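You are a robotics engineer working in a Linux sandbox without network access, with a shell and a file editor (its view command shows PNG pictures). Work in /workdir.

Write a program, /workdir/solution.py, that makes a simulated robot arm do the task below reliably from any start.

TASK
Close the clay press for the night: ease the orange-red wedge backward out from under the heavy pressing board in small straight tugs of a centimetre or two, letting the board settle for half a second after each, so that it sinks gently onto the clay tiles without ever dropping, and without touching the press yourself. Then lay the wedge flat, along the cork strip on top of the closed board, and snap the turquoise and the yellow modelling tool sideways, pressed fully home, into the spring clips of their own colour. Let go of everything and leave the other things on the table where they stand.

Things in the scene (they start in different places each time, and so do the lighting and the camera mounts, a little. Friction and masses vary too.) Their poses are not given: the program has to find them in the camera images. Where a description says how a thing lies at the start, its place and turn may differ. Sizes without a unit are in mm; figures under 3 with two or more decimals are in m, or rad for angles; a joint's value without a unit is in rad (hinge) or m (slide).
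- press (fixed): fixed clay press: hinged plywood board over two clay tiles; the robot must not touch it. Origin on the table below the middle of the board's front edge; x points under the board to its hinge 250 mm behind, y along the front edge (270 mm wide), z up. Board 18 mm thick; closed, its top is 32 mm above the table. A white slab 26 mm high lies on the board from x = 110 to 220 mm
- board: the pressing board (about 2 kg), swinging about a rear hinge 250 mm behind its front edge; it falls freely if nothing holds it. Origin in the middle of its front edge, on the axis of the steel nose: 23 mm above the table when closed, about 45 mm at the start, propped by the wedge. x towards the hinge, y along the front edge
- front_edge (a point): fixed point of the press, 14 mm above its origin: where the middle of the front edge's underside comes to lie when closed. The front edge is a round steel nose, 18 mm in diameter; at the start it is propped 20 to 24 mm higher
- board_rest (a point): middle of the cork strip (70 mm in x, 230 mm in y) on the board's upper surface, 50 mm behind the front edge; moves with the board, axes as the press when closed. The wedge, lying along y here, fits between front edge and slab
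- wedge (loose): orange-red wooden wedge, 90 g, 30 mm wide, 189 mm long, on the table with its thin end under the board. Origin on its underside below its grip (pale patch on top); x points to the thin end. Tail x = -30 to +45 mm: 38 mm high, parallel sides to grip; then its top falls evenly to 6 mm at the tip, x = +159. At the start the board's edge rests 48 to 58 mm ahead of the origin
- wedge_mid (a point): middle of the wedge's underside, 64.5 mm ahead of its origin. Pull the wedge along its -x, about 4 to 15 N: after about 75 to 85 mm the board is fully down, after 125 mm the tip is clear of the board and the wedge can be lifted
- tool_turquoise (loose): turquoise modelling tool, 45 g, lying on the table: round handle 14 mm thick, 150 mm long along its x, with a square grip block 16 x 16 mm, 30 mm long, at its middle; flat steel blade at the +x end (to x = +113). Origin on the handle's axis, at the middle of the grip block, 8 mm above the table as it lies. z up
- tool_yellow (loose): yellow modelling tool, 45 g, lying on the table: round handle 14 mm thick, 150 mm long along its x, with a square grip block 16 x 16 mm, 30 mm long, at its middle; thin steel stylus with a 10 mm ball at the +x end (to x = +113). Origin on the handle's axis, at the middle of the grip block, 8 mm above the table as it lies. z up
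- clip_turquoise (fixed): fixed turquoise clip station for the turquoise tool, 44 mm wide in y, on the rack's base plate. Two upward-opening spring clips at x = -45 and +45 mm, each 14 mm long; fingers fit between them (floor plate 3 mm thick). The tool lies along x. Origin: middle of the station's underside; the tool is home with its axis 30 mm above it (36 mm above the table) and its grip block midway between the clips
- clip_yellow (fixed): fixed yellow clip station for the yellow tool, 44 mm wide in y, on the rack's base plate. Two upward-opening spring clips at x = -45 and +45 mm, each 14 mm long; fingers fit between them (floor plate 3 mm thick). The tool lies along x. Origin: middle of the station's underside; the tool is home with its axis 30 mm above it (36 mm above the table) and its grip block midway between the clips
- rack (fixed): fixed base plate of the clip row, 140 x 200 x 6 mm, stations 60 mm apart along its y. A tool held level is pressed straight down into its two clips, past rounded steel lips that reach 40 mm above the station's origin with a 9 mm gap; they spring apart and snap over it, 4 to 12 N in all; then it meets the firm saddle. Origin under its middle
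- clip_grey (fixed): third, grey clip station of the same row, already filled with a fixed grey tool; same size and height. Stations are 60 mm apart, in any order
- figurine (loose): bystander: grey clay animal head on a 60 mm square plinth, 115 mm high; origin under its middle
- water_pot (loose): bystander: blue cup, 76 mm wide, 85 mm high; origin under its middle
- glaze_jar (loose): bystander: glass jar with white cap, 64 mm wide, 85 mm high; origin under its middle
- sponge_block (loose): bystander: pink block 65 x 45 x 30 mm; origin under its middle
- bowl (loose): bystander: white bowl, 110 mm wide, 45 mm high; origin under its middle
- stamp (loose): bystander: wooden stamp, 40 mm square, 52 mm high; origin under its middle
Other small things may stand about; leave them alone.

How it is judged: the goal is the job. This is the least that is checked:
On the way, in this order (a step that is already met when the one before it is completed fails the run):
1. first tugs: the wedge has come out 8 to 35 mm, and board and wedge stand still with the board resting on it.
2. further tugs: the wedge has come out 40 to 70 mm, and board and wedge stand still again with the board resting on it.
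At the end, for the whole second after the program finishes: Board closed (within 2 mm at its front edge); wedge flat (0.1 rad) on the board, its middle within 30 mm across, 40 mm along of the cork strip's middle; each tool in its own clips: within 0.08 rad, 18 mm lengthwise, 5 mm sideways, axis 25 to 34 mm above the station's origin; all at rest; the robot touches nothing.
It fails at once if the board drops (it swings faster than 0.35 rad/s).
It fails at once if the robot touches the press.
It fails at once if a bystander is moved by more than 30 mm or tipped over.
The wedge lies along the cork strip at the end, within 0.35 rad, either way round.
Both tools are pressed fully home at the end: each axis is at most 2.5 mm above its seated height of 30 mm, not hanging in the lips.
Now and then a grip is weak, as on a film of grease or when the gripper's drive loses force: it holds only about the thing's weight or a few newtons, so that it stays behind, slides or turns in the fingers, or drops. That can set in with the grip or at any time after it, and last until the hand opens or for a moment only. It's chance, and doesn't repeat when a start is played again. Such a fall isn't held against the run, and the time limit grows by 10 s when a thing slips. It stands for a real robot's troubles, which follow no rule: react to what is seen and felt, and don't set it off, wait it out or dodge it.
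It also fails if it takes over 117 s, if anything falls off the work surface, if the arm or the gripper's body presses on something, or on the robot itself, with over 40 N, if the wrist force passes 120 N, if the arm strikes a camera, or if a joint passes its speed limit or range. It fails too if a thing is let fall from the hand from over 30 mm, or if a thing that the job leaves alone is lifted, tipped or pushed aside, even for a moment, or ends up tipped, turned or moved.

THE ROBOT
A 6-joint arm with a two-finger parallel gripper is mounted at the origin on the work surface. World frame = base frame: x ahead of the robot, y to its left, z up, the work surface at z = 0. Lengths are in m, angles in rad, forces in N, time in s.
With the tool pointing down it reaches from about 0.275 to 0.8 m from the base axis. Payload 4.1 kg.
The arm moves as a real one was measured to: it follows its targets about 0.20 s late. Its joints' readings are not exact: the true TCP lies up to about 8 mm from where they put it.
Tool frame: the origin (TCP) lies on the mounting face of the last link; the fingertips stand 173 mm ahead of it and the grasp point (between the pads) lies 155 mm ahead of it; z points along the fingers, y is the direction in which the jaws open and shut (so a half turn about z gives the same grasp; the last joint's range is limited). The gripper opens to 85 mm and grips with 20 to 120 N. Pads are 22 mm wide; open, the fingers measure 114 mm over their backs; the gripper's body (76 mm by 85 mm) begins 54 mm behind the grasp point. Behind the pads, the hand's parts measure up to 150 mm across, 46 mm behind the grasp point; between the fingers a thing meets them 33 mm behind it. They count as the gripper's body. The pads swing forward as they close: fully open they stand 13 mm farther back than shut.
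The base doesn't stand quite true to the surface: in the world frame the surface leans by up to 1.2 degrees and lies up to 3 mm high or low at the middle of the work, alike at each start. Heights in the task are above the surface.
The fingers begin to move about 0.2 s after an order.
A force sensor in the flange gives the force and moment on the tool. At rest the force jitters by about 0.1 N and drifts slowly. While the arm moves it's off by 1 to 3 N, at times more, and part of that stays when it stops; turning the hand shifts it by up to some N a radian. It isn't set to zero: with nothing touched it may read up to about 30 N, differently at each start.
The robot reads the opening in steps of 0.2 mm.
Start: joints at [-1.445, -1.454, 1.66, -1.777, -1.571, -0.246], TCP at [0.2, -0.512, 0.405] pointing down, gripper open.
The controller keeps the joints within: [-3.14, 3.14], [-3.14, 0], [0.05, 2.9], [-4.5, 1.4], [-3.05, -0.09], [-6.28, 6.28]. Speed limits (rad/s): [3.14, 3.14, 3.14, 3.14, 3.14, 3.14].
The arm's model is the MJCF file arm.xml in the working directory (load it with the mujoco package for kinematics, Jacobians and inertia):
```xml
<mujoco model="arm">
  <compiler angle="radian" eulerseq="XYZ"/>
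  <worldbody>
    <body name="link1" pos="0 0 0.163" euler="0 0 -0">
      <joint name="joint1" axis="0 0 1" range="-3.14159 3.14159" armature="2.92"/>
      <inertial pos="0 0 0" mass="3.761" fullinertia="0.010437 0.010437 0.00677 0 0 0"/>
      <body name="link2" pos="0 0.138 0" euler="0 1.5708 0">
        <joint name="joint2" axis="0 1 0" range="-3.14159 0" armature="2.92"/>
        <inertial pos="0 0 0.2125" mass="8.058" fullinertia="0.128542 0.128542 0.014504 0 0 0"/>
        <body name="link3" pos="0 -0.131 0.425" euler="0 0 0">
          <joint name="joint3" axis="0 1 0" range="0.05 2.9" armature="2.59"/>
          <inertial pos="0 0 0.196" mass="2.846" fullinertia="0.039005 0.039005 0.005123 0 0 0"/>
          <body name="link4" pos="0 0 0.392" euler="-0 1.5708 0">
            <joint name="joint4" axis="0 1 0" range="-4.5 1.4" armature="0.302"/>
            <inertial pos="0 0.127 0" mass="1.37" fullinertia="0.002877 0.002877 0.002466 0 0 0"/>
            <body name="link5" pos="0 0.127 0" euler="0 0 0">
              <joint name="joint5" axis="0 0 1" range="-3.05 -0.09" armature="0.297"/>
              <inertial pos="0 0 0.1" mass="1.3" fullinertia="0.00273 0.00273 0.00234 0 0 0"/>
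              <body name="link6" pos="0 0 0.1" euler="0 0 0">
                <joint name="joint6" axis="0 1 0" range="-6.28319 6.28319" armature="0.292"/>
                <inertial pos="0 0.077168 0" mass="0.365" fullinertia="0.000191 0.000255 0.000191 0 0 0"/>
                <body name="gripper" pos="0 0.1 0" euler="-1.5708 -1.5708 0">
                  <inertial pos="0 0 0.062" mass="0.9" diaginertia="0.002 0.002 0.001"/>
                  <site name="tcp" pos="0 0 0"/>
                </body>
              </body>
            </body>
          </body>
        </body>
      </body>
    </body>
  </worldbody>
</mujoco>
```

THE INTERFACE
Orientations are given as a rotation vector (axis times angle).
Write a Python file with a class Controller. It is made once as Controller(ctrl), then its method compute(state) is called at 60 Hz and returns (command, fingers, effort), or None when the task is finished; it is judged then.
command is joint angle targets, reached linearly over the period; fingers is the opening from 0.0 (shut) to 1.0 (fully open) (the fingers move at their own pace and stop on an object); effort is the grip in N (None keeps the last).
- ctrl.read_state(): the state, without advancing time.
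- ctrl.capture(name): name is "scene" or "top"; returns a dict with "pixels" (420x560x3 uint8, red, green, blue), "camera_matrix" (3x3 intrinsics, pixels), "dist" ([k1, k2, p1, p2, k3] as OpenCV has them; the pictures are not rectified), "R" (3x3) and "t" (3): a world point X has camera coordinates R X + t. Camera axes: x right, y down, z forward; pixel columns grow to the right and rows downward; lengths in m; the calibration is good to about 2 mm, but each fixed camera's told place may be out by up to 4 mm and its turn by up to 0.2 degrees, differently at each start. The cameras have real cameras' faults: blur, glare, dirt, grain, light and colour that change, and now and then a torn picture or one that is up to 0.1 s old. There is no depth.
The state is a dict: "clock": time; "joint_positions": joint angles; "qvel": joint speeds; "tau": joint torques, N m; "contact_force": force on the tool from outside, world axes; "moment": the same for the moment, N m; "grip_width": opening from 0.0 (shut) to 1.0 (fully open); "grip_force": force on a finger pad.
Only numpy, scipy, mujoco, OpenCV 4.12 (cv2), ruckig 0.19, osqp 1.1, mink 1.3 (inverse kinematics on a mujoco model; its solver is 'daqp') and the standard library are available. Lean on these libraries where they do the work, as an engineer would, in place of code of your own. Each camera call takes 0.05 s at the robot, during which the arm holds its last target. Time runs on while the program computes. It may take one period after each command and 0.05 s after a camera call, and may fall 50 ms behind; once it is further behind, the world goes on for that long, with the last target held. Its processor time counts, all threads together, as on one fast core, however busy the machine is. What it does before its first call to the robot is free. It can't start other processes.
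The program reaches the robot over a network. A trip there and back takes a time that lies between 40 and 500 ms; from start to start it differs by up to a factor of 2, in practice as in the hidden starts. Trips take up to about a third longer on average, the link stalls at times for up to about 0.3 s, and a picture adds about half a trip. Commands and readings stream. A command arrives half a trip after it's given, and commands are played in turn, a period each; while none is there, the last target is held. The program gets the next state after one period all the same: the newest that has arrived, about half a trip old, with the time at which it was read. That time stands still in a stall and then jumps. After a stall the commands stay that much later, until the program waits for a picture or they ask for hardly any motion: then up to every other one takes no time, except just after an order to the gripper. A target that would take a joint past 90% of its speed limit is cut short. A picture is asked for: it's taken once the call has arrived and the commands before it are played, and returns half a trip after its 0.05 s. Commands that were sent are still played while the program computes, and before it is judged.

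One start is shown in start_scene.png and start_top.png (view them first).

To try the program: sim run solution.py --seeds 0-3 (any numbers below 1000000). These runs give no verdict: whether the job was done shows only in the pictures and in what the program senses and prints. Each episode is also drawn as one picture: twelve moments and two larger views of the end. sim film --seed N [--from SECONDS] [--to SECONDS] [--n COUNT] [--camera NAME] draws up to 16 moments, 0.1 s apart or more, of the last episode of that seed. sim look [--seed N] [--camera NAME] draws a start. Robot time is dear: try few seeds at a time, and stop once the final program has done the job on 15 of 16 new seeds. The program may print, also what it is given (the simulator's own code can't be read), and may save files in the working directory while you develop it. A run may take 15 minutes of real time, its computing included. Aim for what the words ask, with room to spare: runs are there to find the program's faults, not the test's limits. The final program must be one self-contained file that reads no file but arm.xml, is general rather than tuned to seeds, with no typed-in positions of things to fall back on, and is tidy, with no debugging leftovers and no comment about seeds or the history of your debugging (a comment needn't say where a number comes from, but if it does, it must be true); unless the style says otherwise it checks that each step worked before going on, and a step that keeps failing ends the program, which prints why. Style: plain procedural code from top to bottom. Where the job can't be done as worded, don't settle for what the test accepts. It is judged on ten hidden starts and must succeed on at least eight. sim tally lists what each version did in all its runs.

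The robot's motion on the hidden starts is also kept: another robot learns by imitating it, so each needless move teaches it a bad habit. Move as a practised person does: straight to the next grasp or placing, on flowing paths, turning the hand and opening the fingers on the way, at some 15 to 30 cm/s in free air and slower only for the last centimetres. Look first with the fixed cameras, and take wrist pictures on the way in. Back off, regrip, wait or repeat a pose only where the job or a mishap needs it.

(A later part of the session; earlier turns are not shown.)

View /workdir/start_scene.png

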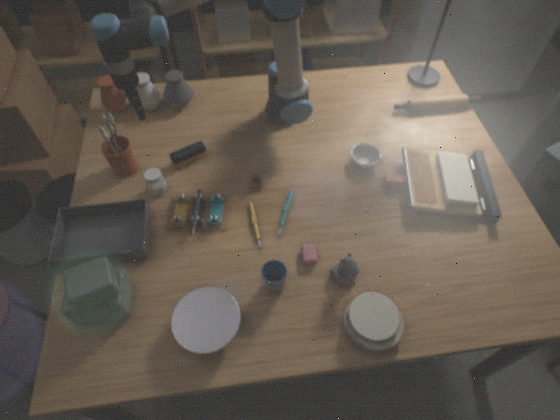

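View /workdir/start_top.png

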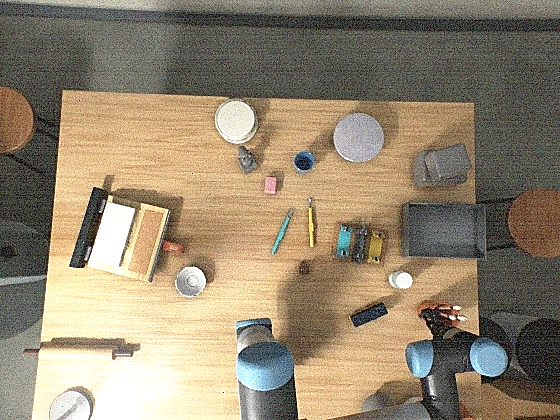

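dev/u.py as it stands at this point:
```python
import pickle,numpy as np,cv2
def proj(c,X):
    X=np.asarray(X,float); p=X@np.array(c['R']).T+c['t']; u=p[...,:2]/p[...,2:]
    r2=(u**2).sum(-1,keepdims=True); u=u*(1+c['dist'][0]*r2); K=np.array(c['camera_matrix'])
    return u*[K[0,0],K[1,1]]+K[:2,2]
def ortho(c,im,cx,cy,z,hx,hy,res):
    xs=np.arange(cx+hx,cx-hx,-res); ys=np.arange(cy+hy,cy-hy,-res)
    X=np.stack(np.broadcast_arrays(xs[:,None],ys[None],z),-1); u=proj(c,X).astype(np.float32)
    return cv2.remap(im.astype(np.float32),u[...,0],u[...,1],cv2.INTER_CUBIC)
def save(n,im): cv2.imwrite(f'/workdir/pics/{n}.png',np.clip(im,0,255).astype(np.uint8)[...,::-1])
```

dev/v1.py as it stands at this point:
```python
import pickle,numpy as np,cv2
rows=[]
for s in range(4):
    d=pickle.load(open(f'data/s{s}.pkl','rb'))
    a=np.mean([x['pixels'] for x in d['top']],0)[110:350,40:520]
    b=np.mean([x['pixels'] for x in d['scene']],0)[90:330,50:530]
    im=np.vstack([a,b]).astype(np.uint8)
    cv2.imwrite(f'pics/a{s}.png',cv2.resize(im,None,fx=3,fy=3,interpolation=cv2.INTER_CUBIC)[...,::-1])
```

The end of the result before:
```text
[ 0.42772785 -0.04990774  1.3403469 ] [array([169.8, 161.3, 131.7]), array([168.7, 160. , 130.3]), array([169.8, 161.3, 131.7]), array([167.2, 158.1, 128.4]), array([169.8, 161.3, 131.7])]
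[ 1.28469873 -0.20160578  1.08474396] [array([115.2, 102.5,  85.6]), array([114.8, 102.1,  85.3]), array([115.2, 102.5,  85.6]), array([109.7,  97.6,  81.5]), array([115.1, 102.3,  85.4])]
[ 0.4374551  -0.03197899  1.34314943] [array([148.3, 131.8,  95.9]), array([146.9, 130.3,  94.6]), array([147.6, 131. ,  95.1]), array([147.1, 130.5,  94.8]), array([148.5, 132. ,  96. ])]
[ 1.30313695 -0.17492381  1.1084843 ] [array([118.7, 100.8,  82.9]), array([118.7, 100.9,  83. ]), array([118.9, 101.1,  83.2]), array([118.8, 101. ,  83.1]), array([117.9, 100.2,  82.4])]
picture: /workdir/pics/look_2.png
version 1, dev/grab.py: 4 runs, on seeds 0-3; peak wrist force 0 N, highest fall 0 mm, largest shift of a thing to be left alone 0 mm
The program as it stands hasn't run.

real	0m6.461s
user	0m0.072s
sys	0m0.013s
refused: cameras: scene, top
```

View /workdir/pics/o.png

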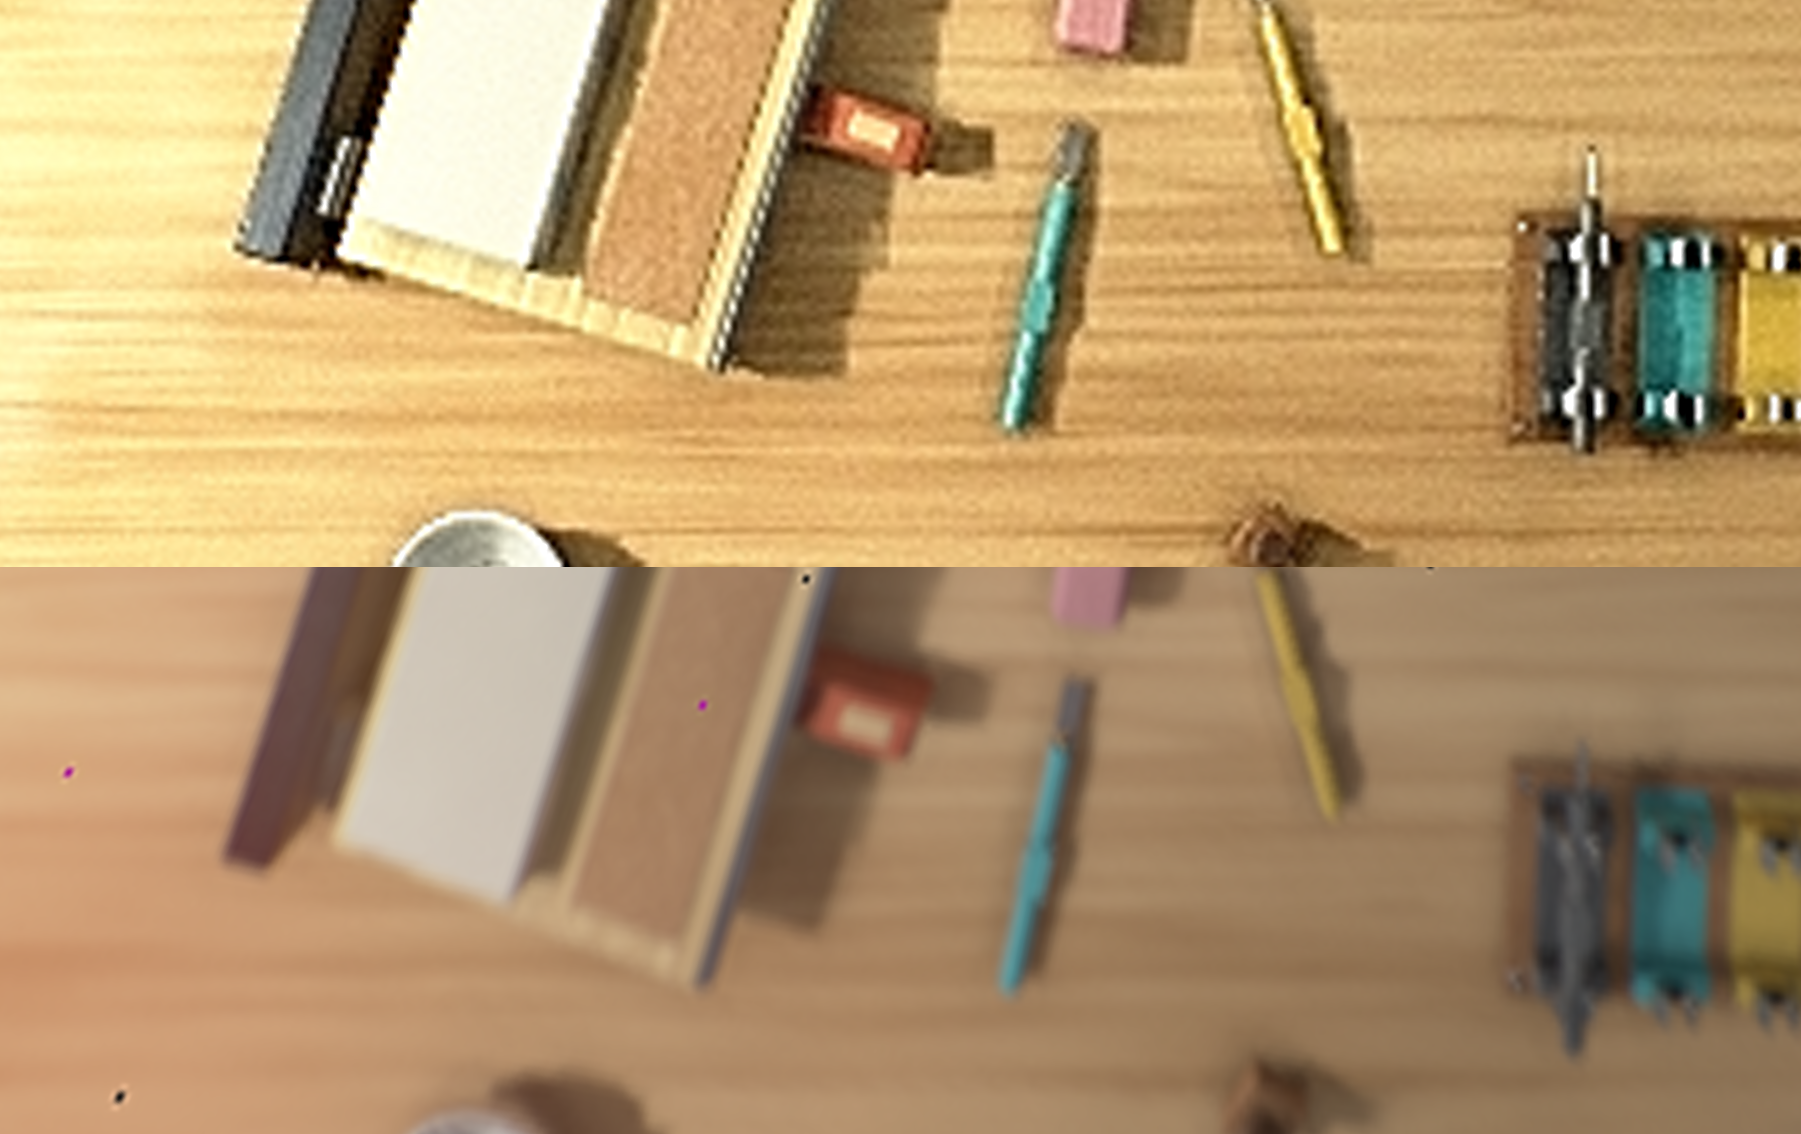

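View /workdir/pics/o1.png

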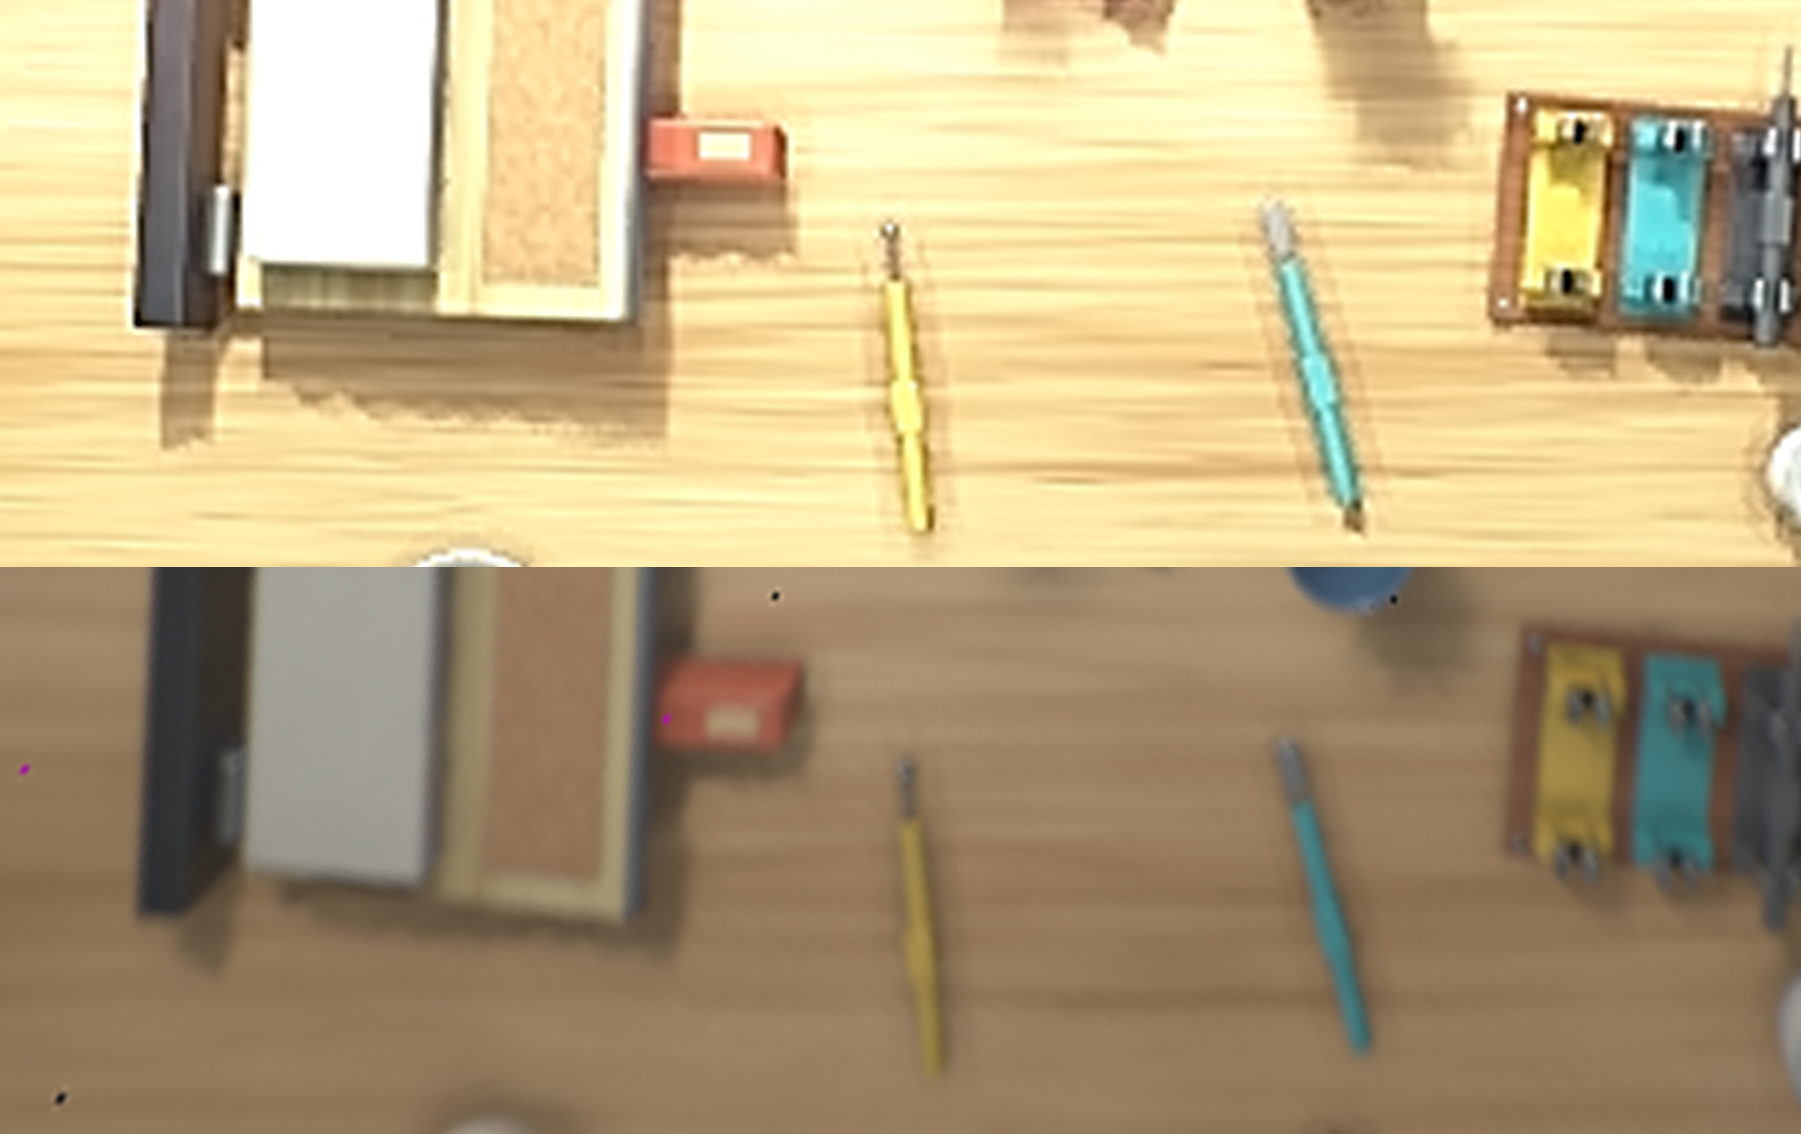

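```bash
cd /workdir; cat > dev/touch.py <<'E'
import pickle,numpy as np,mujoco,mink,ruckig
from scipy.spatial.transform import Rotation as Rot
DT=1/60
M=mujoco.MjModel.from_xml_path('arm.xml'); D=mujoco.MjData(M)
def fk(q):
    D.qpos[:]=q; mujoco.mj_kinematics(M,D); R=D.site_xmat[0].reshape(3,3)
    return np.r_[D.site_xpos[0]+R[:,2]*.173,np.arctan2(R[1,0],R[0,0])]
class Controller:
    def __init__(s,c):
        s.c=c; s.g=s.run(); s.log=[]; s.pics=[]; s.f=1.
        s.cfg=mink.Configuration(M); s.task=mink.FrameTask('tcp','site',1.,.3)
    def ik(s,p):
        R=Rot.from_euler('xz',[np.pi,p[3]]).as_matrix()
        s.task.set_target(mink.SE3.from_rotation_and_translation(mink.SO3.from_matrix(R),p[:3]-R[:,2]*.173))
        for i in range(2): s.cfg.integrate_inplace(mink.solve_ik(s.cfg,[s.task],DT,'daqp',damping=1e-8),DT)
        s.p=p.copy(); return s.cfg.q.copy(),s.f,40.
    def move(s,p,v=.25):
        p=np.array(p,float); a=s.p.copy(); T=max(.5,1.9*np.linalg.norm(p[:3]-a[:3])/v,abs(p[3]-a[3])*1.5); n=int(T/DT)
        for i in range(1,n+1):
            u=i/n; yield s.ik(a+(p-a)*u**3*(10-15*u+6*u*u))
    def wait(s,T):
        for i in range(int(T/DT)): yield s.ik(s.p)
    def run(s):
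        s.cfg.update(s.st['joint_positions']); s.p=fk(s.cfg.q); print(s.p); y0=s.p[3]
        yaw=np.round(y0/np.pi)*np.pi
        s.f=0.
        for x,y in [(.36,-.30),(.66,-.33),(.6,0),(.65,.17),(.39,.22),(.31,0)]:
            yield from s.move([x,y,.14,yaw],.4); yield from s.move([x,y,.02,yaw]); yield from s.wait(.6)
            s.pics.append((s.st,{n:s.c.capture(n) for n in('top','scene')}))
            yield from s.wait(.1)
            f0=s.st['contact_force'].copy()
            while s.st['contact_force'][2]-f0[2]<4 and s.p[2]>-.025: yield s.ik(s.p-[0,0,.006*DT,0])
            print('touch',np.round(fk(s.st['joint_positions']),4),np.round(s.p,4))
            yield from s.move([x,y,.14,yaw])
        pickle.dump((s.log,s.pics),open('data/touch_%d.pkl'%int(abs(s.pics[0][1]['top']['t'][0])*1e7%1e6),'wb'))
    def compute(s,st):
        s.st=st; r=next(s.g,None)
        s.log.append(np.r_[st['clock'],s.p,fk(st['joint_positions']),st['contact_force'],st['moment'],st['grip_width'],st['grip_force']]); return r
E
time sim run dev/touch.py --seeds 1; sim run dev/touch.py --seeds 3
```

```text
seed 1: stopped at 46.17 s: the force at the wrist passed 120 N (46.17 s)
  peaks (forces smoothed over 0.04 s; joint_speed as a share of its limit): {'wrist_N': 122.15, 'joint_speed': 0.34}
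  printed:
    [ 0.19981602 -0.51240485  0.23169553 -1.19901233]
    touch [ 0.36   -0.3001  0.006  -0.    ] [ 0.36   -0.3     0.0037  0.    ]
    touch [ 0.66   -0.33    0.0022  0.    ] [ 6.6e-01 -3.3e-01 -1.0e-04  0.0e+00]
    touch [ 0.6    -0.      0.0006 -0.    ] [ 0.6     0.     -0.0016  0.    ]
    touch [ 0.65    0.17   -0.0008  0.    ] [ 0.65    0.17   -0.0032  0.    ]
    touch [0.39   0.22   0.0024 0.    ] [3.9e-01 2.2e-01 1.0e-04 0.0e+00]
    touch [ 0.31   -0.      0.0048 -0.    ] [0.31   0.     0.0025 0.    ]
seed 1 drawn, picture: /workdir/pics/film_5_1.png
1 run
seed 3: stopped at 47.84 s: the force at the wrist passed 120 N (47.84 s)
  peaks (forces smoothed over 0.04 s; joint_speed as a share of its limit): {'wrist_N': 122.14, 'joint_speed': 0.34}
  printed:
    [ 0.19982838 -0.51239934  0.23169893 -1.19898833]
    touch [ 0.36   -0.3001  0.006  -0.    ] [ 0.36   -0.3     0.0034  0.    ]
    touch [ 6.601e-01 -3.301e-01  2.000e-03  1.000e-04] [ 0.66   -0.33   -0.0017  0.    ]
    touch [ 6.e-01 -0.e+00  6.e-04 -1.e-04] [ 0.6    0.    -0.002  0.   ]
    touch [ 0.65    0.17   -0.0008  0.    ] [ 0.65    0.17   -0.0035  0.    ]
    touch [0.39   0.22   0.0024 0.    ] [ 0.39   0.22  -0.001  0.   ]
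    touch [ 0.31   -0.      0.0048  0.    ] [0.31   0.     0.0023 0.    ]
seed 3 drawn, picture: /workdir/pics/film_6_3.png
1 run

real	1m50.609s
user	0m0.040s
sys	0m0.014s
```

```bash
cd /workdir; sim tally; python - <<'E'
import numpy as np
P=np.array([[.36,-.3,6],[.66,-.33,2.1],[.6,0,.6],[.65,.17,-.8],[.39,.22,2.4],[.31,0,4.8]])
A=np.c_[np.ones(6),P[:,:2]]; c=np.linalg.lstsq(A,P[:,2])[0]; print(c,A@c-P[:,2])
E
cat > dev/vis.py <<'E'
from itertools import permutations, product
from types import SimpleNamespace
import cv2, numpy as np
from scipy import fft
from scipy.spatial.transform import Rotation
cv2.setNumThreads(1)
MM=1e-3
TABLE_R=Rotation.from_rotvec([-0.006,0.0138,0]).as_matrix(); TABLE_T=np.array([0,0,.009])
X,Y,Z,YAW,PITCH,ROLL=range(6)
def pose(x=0.,y=0.,z=0.,yaw=0.,pitch=0.,roll=0.): return np.array([x,y,z,yaw,pitch,roll],float)
def rotation(p): return Rotation.from_euler("ZYX",p[3:]).as_matrix()
def place(p,pts): return np.asarray(pts,float)@rotation(p).T+p[:3]

def box(x,y,z):
    span=lambda s:(-s,s) if np.isscalar(s) else s
    return np.array(list(product(span(x),span(y),span(z))))*MM
def rod(x,r):
    a=np.arange(8)*np.pi/4
    return np.array([(e,r*np.cos(t),r*np.sin(t)) for e in x for t in a])*MM

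TINT={"table":(0,0,0),"turquoise":(-.75,-.3,-.05),"yellow":(-.05,.55,-.05),"grey":(-.22,-.33,-.25),"brown":(.18,0,-.17),
 "orange":(.5,0,-.1),"pale":(0,-.05,.03),"cork":(.12,0,-.05),"white":(-.17,-.27,.1),"plywood":(-.06,0,.04),"steel":(-.18,-.28,-.08)}

def make_view(shots):
    c=shots[0]
    px=np.median([s["pixels"] for s in shots],0).astype(np.float32) if len(shots)>1 else c["pixels"].astype(np.float32)
    img=cv2.transform(np.log(px+10),np.array([[1,-1,0],[0,1,-1],[.1,.1,.1]]))
    R=np.array(c["R"])
    return SimpleNamespace(image=img,K=np.array(c["camera_matrix"]),dist=np.array(c["dist"],float),R=R@TABLE_R,t=R@TABLE_T+c["t"])
def project(v,pts):
    p=pts@v.R.T+v.t; u=p[...,:2]/p[...,2:]; r2=(u*u).sum(-1,keepdims=True)
    return u*(1+r2*(v.dist[0]+r2*(v.dist[1]+r2*v.dist[4])))*np.diag(v.K)[:2]+v.K[:2,2]

CELL=4*MM
def search(views,patterns,z,yaws,centre=(.5,.05),reach=(.36,.64)):
    shape=[fft.next_fast_len(int(2*r/CELL),True) for r in reach]
    gx,gy=np.meshgrid(*[((np.arange(n)-n//2)*CELL).astype(np.float32) for n in shape],indexing="ij")
    spectra=[]
    for v in views:
        uv=project(v,np.dstack([gx+centre[0],gy+centre[1],np.full(shape,z)])).astype(np.float32)
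        plan=cv2.remap(cv2.GaussianBlur(v.image,(0,0),.7),uv,None,cv2.INTER_LINEAR,borderMode=cv2.BORDER_REPLICATE).transpose(2,0,1)
        spectra.append((fft.rfft2(plan),fft.rfft2((plan**2).sum(0))))
    best=(-1,None,None)
    for (key,pattern),yaw in product(patterns.items(),yaws):
        canvas=np.zeros((*shape,4),np.float32)
        for tint,pts in pattern:
            c=(-place(pose(yaw=yaw),pts)[:,:2]/CELL+np.array(shape)//2)[:,::-1]
            cv2.fillConvexPoly(canvas,cv2.convexHull(np.int32(c*16)),(*TINT[tint],1),shift=4)
        canvas=fft.ifftshift(canvas.transpose(2,0,1),(1,2))
        area=canvas[3].sum()
        canvas[:3]-=canvas[3]*(canvas[:3].sum((1,2),keepdims=True)/area)
        energy=(canvas[:3]**2).sum(); T=fft.rfft2(canvas)
        score=0
        for S,S2 in spectra:
            spread=fft.irfft2(S2*T[3],shape)-(fft.irfft2(S*T[3],shape)**2).sum(0)/area
            m=fft.irfft2((S*T[:3]).sum(0),shape)/np.sqrt(energy*(spread+.1*energy))
            score=score+(.8*cv2.dilate(m,np.ones((3,3)))+.2*m)/len(views)
        i=np.unravel_index(score.argmax(),shape)
        if score[i]>best[0]: best=(score[i],pose(gx[i]+centre[0],gy[i]+centre[1],z,yaw),key)
    return best

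def cover(view,pts,pixels,blur=.55):
    uv=project(view,pts)
    h=uv[cv2.convexHull(uv.astype(np.float32),returnPoints=False)[:,0]]
    e=np.roll(h,-1,0)-h
    n=np.c_[-e[:,1],e[:,0]]/(np.hypot(*e.T)[:,None]+1e-9)
    depth=(n@pixels.T-(n*h).sum(1)[:,None]).min(0)
    return .5+.5*np.tanh(depth/(2*blur))

def fit(views,parts,start,free,behind=(),hidden=(),margin=4,steps=10):
    p=start.copy(); free=list(free)
    labels={n:i+1 for i,n in enumerate(dict.fromkeys(n for n,_ in [*behind,*parts]))}
    allpts=np.vstack([q for _,q in parts])
    def paint(v,px,layers,solids):
        layers=layers.copy()
        for n,q in solids:
            c=cover(v,q,px); layers*=1-c; layers[labels[n]]+=c
        return layers
    def patch(v):
        m=np.zeros(v.image.shape[:2],np.uint8)
        cv2.fillConvexPoly(m,cv2.convexHull(np.int32(project(v,place(p,allpts)).round())),1)
        m=cv2.dilate(m,np.ones((2*margin+1,)*2))
        for q in hidden: cv2.fillConvexPoly(m,cv2.convexHull(np.int32(project(v,q).round())),0)
        r,c=np.nonzero(m); px=np.c_[c,r].astype(float)
        base=np.zeros((len(labels)+1,len(r))); base[0]=1
        return v,px,v.image[r,c],paint(v,px,base,behind),np.ones(len(r))
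    def residual(p):
        R=rotation(p); out=[]; cols=[]
        for v,px,seen,base,w in patches:
            A=paint(v,px,base,[(n,q@R.T+p[:3]) for n,q in parts])
            col=np.linalg.solve((A*w)@A.T+1e-3*np.eye(len(A)),(A*w)@seen)
            out.append(A.T@col-seen); cols.append(col)
        return out,cols
    unit=np.array([MM,MM,MM,.01,.01,.02])
    for it in range(steps):
        if it in (0,3): patches=[patch(v) for v in views]
        res,_=residual(p)
        for (*_,w),r in zip(patches,res):
            e=(r*r).sum(1); s=np.median(e)+1e-4; w[:]=1/(1+e/(9*s))*(1e-3/s)**.5
        w=np.sqrt(np.concatenate([x[-1] for x in patches]))[:,None]
        res,cols=residual(p); r0=(np.vstack(res)*w).ravel()
        J=np.array([((np.vstack(residual(p+.3*unit*np.eye(6)[k])[0])*w).ravel()-r0)/.3 for k in free])
        H=J@J.T
        d=-np.linalg.solve(H+1e-4*np.trace(H)*np.eye(len(free)),J@r0)*1.5
        p[free]+=d*min(1,4/abs(d).max())*unit[free]
        if it>3 and abs(d).max()<.08: break
    return SimpleNamespace(pose=p,cost=np.mean(np.vstack(res)**2),it=it,tints=[{n:c[i]-c[0] for n,i in labels.items()} for c in cols])

# board frame: origin on the nose axis
PRESS=[("steel",rod((-135,135),9)[:,[1,0,2]]),("plywood",box((0,240),135,9)),("cork",box((15,85),115,(9,9.5))),
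  ("slab side",box((110,220),105,(9,35))),("white",box((110,220),105,(34.5,35)))]
PRESS_PLAN=[PRESS[i] for i in (0,1,2,4)]
def wedge_parts(end=159):
    h=38-32*(end-45)/114
    return [("side",np.vstack([box((-30,45),15,(0,38)),box((end,end),15,(0,h))])),
      ("orange",np.vstack([box((-30,45),15,(38,38))])),("slope",np.vstack([box((45,45),15,(38,38)),box((end,end),15,(h,h))])),("pale",box(15,9,(38,38)))]
def tool_parts(c): return [(c,rod((-75,75),7)),(c,box(15,8,8))]
def rack_parts(order,clips=True):
    P=[("brown",box(70,100,(0,6)))]
    for c,y in zip(order,(-60,0,60)): P.append((c,box(58,(y-22,y+22),(6,9))))
    if clips:
      for c,y in zip(order,(-60,0,60)):
        for x in(-45,45):
            P.append((c,box((x-7,x+7),(y-20,y+20),(9,28))))
            P.append(("lips",box((x-7,x+7),(y-12,y+12),(30,46))))
            P.append(("saddle",box((x-7,x+7),(y-4.5,y+4.5),(29,44))))
        if c=="grey": P.append(("grey tool",rod((-75,75),7)+[0,y*MM,.036]))
    return P
E
cat > dev/t1.py <<'E'
from vis import *
import pickle,time,sys
from u import save
np.set_printoptions(precision=4,suppress=True,linewidth=170)
def crop(v,raw,parts,p,half=32,k=7):
    c=project(v,place(p,np.vstack([q for _,q in parts]))); c=((c.min(0)+c.max(0))/2).round().astype(int)-half
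    im=cv2.resize(raw[c[1]:c[1]+2*half,c[0]:c[0]+2*half],(448,448),interpolation=cv2.INTER_CUBIC); k=448/2/half
    for n,q in parts:
        cv2.polylines(im,[cv2.convexHull(np.int32(((project(v,place(p,q))-c+.5)*k-.5)*16))],True,(0,0,255),1,cv2.LINE_AA,4)
    return im
if __name__=='__main__':
  rows=[]
  for s in range(4):
    d=pickle.load(open(f'data/s{s}.pkl','rb')); V=[make_view(d[n][:1]) for n in d]; raw=[np.mean([x['pixels'] for x in d[n]],0).astype(np.uint8) for n in d]
    t=time.process_time(); found=[]
    sc,p,_=search(V,{0:PRESS_PLAN},.055,np.arange(0,6.28,.13)); p[Z]=.045; p[PITCH]=.088; found.append(('press',sc,p,PRESS))
    sc,w,_=search(V,{0:[("table",box((-42,40),27,0)),("orange",box((-30,40),14,0)),("pale",box(13,7,0))]},.038,[p[YAW]],place(p,[-.053,0,0]),(.17,.17)); w[Z]=0; found.append(('wedge',sc,w,wedge_parts(46)))
    sc,r,o=search(V,{o:[("table",box(80,110,0))]+rack_parts(o,False) for o in permutations(("turquoise","yellow","grey"))},.012,np.arange(-1.57,1.57,.196)); r[Z]=0; found.append(('rack',sc,r,rack_parts(o)))
    for c in("turquoise","yellow"):
        sc,q,_=search(V,{0:[("table",box(90,20,0)),(c,box(74,5.5,0))]},.008,np.arange(-1.57,1.57,.08)); found.append((c,sc,q,tool_parts(c)))
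    print(s,o,time.process_time()-t); ims=[[],[]]
    for n,sc,p,parts in found:
        t=time.process_time(); F=[fit([v],parts,p,(X,Y,YAW),steps=20) for v in V]
        print(n,round(sc,2),p[[0,1,3]],F[0].pose[[0,1,3]],(F[1].pose-F[0].pose)[[0,1,3]],[f.it for f in F],round(time.process_time()-t,2))
        if s in(1,2): print('    ',[{k:x.round(2).tolist() for k,x in f.tints[0].items()} for f in F])
        for i in(0,1): ims[i].append(crop(V[i],raw[i],parts,F[i].pose,{'press':56,'wedge':18,'rack':36}.get(n,32)))
    rows+=[np.hstack(x[:4]) for x in ims]
  save('f',np.vstack(rows[2:6]))
E
OMP_NUM_THREADS=1 python dev/t1.py
```

View /workdir/pics/f.png

```text
version 1, dev/grab.py: 4 runs, on seeds 0-3; peak wrist force 0 N, highest fall 0 mm, largest shift of a thing to be left alone 0 mm
version 2, dev/touch.py: 2 runs, on seeds 1,3; peak wrist force 122 N, highest fall 0 mm, largest shift of a thing to be left alone 0 mm
The program as it stands hasn't run.
[  9.08184464 -13.76136695  -6.16746672] [-0.02200745 -0.06539353  0.22502447 -0.11151322 -0.04193115  0.01582088]
0 ('turquoise', 'yellow', 'grey') 4.618838023
press 0.65 [0.492 0.302 1.3  ] [0.4928 0.2985 1.2557] [-0.015   0.0059 -0.0149] [5, 5] 0.28
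wedge 0.26 [0.4659 0.2551 1.3   ] [0.4699 0.2623 1.318 ] [-0.009  -0.0046 -0.0872] [18, 4] 0.23
rack 0.77 [ 0.56  -0.23   0.194] [ 0.5606 -0.2311  0.1746] [-0.006  -0.001   0.0022] [4, 4] 0.54
turquoise 0.66 [ 0.548 -0.026  0.11 ] [ 0.5545 -0.0267  0.1205] [-0.0093 -0.0014 -0.006 ] [8, 7] 0.07
yellow 0.58 [0.432 0.002 0.27 ] [ 0.436  -0.0005  0.2894] [-0.0084  0.0078 -0.0251] [8, 5] 0.08
1 ('grey', 'turquoise', 'yellow') 3.778362562
press 0.64 [0.62  0.242 1.56 ] [0.6149 0.2429 1.5314] [ 0.0048 -0.0038 -0.0029] [4, 6] 0.23
     [{'steel': [0.04, -0.28, -0.14], 'plywood': [-0.14, -0.1, 0.15], 'cork': [-0.03, 0.03, 0.12], 'slab side': [-0.06, -0.05, -0.02], 'white': [-0.16, -0.28, 0.18]}, {'steel': [-0.26, -0.44, -0.05], 'plywood': [-0.07, 0.03, 0.13], 'cork': [0.05, 0.03, 0.1], 'slab side': [-0.14, -0.17, 0.1], 'white': [-0.16, -0.16, 0.18]}]
wedge 0.36 [0.5834 0.1852 1.56  ] [0.5751 0.1922 1.5774] [ 0.0131 -0.0048 -0.0266] [12, 4] 0.11
     [{'side': [0.43, 0.32, -0.31], 'orange': [0.32, -0.01, -0.0], 'slope': [0.43, -0.41, -0.42], 'pale': [-0.09, -0.05, 0.06]}, {'side': [0.34, 0.01, -0.01], 'orange': [0.33, -0.03, -0.01], 'slope': [-0.39, -0.57, -0.28], 'pale': [0.01, 0.03, 0.1]}]
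rack 0.77 [ 0.544 -0.374 -0.002] [ 0.5388 -0.3694 -0.0854] [ 0.0107 -0.0073  0.0009] [6, 6] 0.76
     [{'brown': [0.23, 0.06, -0.21], 'grey': [-0.08, -0.31, -0.25], 'turquoise': [-0.75, -0.35, -0.06], 'yellow': [-0.03, 0.36, -0.02], 'lips': [-0.06, -0.19, -0.09], 'saddle': [-0.24, -0.21, -0.22], 'grey tool': [-0.13, -0.3, -0.14]}, {'brown': [0.11, -0.05, -0.12], 'grey': [-0.17, -0.28, -0.16], 'turquoise': [-0.76, -0.3, -0.05], 'yellow': [-0.01, 0.36, -0.01], 'lips': [-0.15, -0.21, -0.09], 'saddle': [-0.13, -0.12, -0.13], 'grey tool': [-0.18, -0.27, -0.11]}]
turquoise 0.74 [ 0.444 -0.166  0.27 ] [ 0.4416 -0.1614  0.254 ] [ 0.0104 -0.0065 -0.0039] [4, 9] 0.09
     [{'turquoise': [-0.59, -0.3, -0.03]}, {'turquoise': [-0.65, -0.3, -0.03]}]
yellow 0.59 [0.432 0.082 0.11 ] [0.4238 0.0865 0.1118] [ 0.0105 -0.0076 -0.0086] [10, 4] 0.1
     [{'yellow': [-0.09, 0.22, -0.0]}, {'yellow': [-0.02, 0.29, -0.02]}]
2 ('yellow', 'turquoise', 'grey') 3.81483375
press 0.67 [0.58  0.162 1.3  ] [0.5765 0.1591 1.2809] [-0.0087  0.0051 -0.0108] [6, 6] 0.22
     [{'steel': [-0.08, -0.25, -0.31], 'plywood': [-0.16, -0.13, 0.16], 'cork': [0.03, -0.05, 0.1], 'slab side': [-0.08, -0.12, -0.19], 'white': [-0.23, -0.38, 0.23]}, {'steel': [-0.23, -0.39, -0.01], 'plywood': [-0.13, -0.03, 0.13], 'cork': [-0.06, -0.05, 0.12], 'slab side': [-0.18, -0.2, 0.1], 'white': [-0.25, -0.22, 0.23]}]
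wedge 0.34 [0.5899 0.1031 1.3   ] [0.5888 0.1058 1.3659] [-0.0012  0.0004 -0.1106] [19, 11] 0.18
     [{'side': [0.59, 0.69, -0.36], 'orange': [0.39, -0.04, -0.07], 'slope': [-0.79, -0.95, -0.1], 'pale': [-0.09, -0.15, 0.23]}, {'side': [0.38, 0.06, -0.16], 'orange': [0.32, -0.03, -0.03], 'slope': [-0.81, -0.74, 0.04], 'pale': [-0.03, 0.02, 0.13]}]
rack 0.77 [ 0.468 -0.374 -0.002] [ 0.471  -0.3772 -0.0327] [-0.0002  0.004  -0.0002] [4, 4] 0.46
     [{'brown': [0.14, 0.18, -0.19], 'yellow': [-0.04, 0.41, 0.0], 'turquoise': [-0.97, -0.41, -0.11], 'grey': [-0.18, -0.31, -0.26], 'lips': [-0.1, -0.28, 0.06], 'saddle': [-0.31, -0.37, -0.36], 'grey tool': [-0.23, -0.33, -0.1]}, {'brown': [0.08, -0.0, -0.11], 'yellow': [-0.02, 0.35, -0.05], 'turquoise': [-0.76, -0.3, -0.11], 'grey': [-0.16, -0.27, -0.17], 'lips': [-0.14, -0.21, -0.07], 'saddle': [-0.11, -0.05, -0.13], 'grey tool': [-0.19, -0.28, -0.1]}]
turquoise 0.74 [ 0.484  0.01  -0.21 ] [ 0.4878  0.0067 -0.2104] [-0.0024  0.0032 -0.0026] [4, 4] 0.06
     [{'turquoise': [-0.71, -0.38, 0.0]}, {'turquoise': [-0.63, -0.31, 0.01]}]
yellow 0.6 [ 0.592 -0.154  0.27 ] [ 0.5916 -0.1608  0.2825] [-0.0051  0.0105 -0.0041] [6, 6] 0.08
     [{'yellow': [0.03, 0.44, -0.17]}, {'yellow': [-0.02, 0.33, -0.0]}]
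3 ('turquoise', 'yellow', 'grey') 3.185727304999997
press 0.71 [0.576 0.29  1.43 ] [0.5753 0.2873 1.4265] [-0.0041  0.0034 -0.0118] [4, 4] 0.15
wedge 0.29 [0.5646 0.1817 1.43  ] [0.5668 0.2073 1.4699] [0.005  0.0055 0.0339] [19, 19] 0.23
rack 0.78 [ 0.5   -0.382 -0.002] [ 0.4955 -0.3805 -0.0354] [0.0051 0.0017 0.0028] [4, 4] 0.45
turquoise 0.72 [ 0.572 -0.186  0.35 ] [ 0.5729 -0.1877  0.3218] [0.004  0.0021 0.0001] [4, 11] 0.11
yellow 0.61 [0.432 0.094 0.27 ] [0.425  0.0882 0.2615] [0.0047 0.0083 0.0028] [6, 6] 0.06
```

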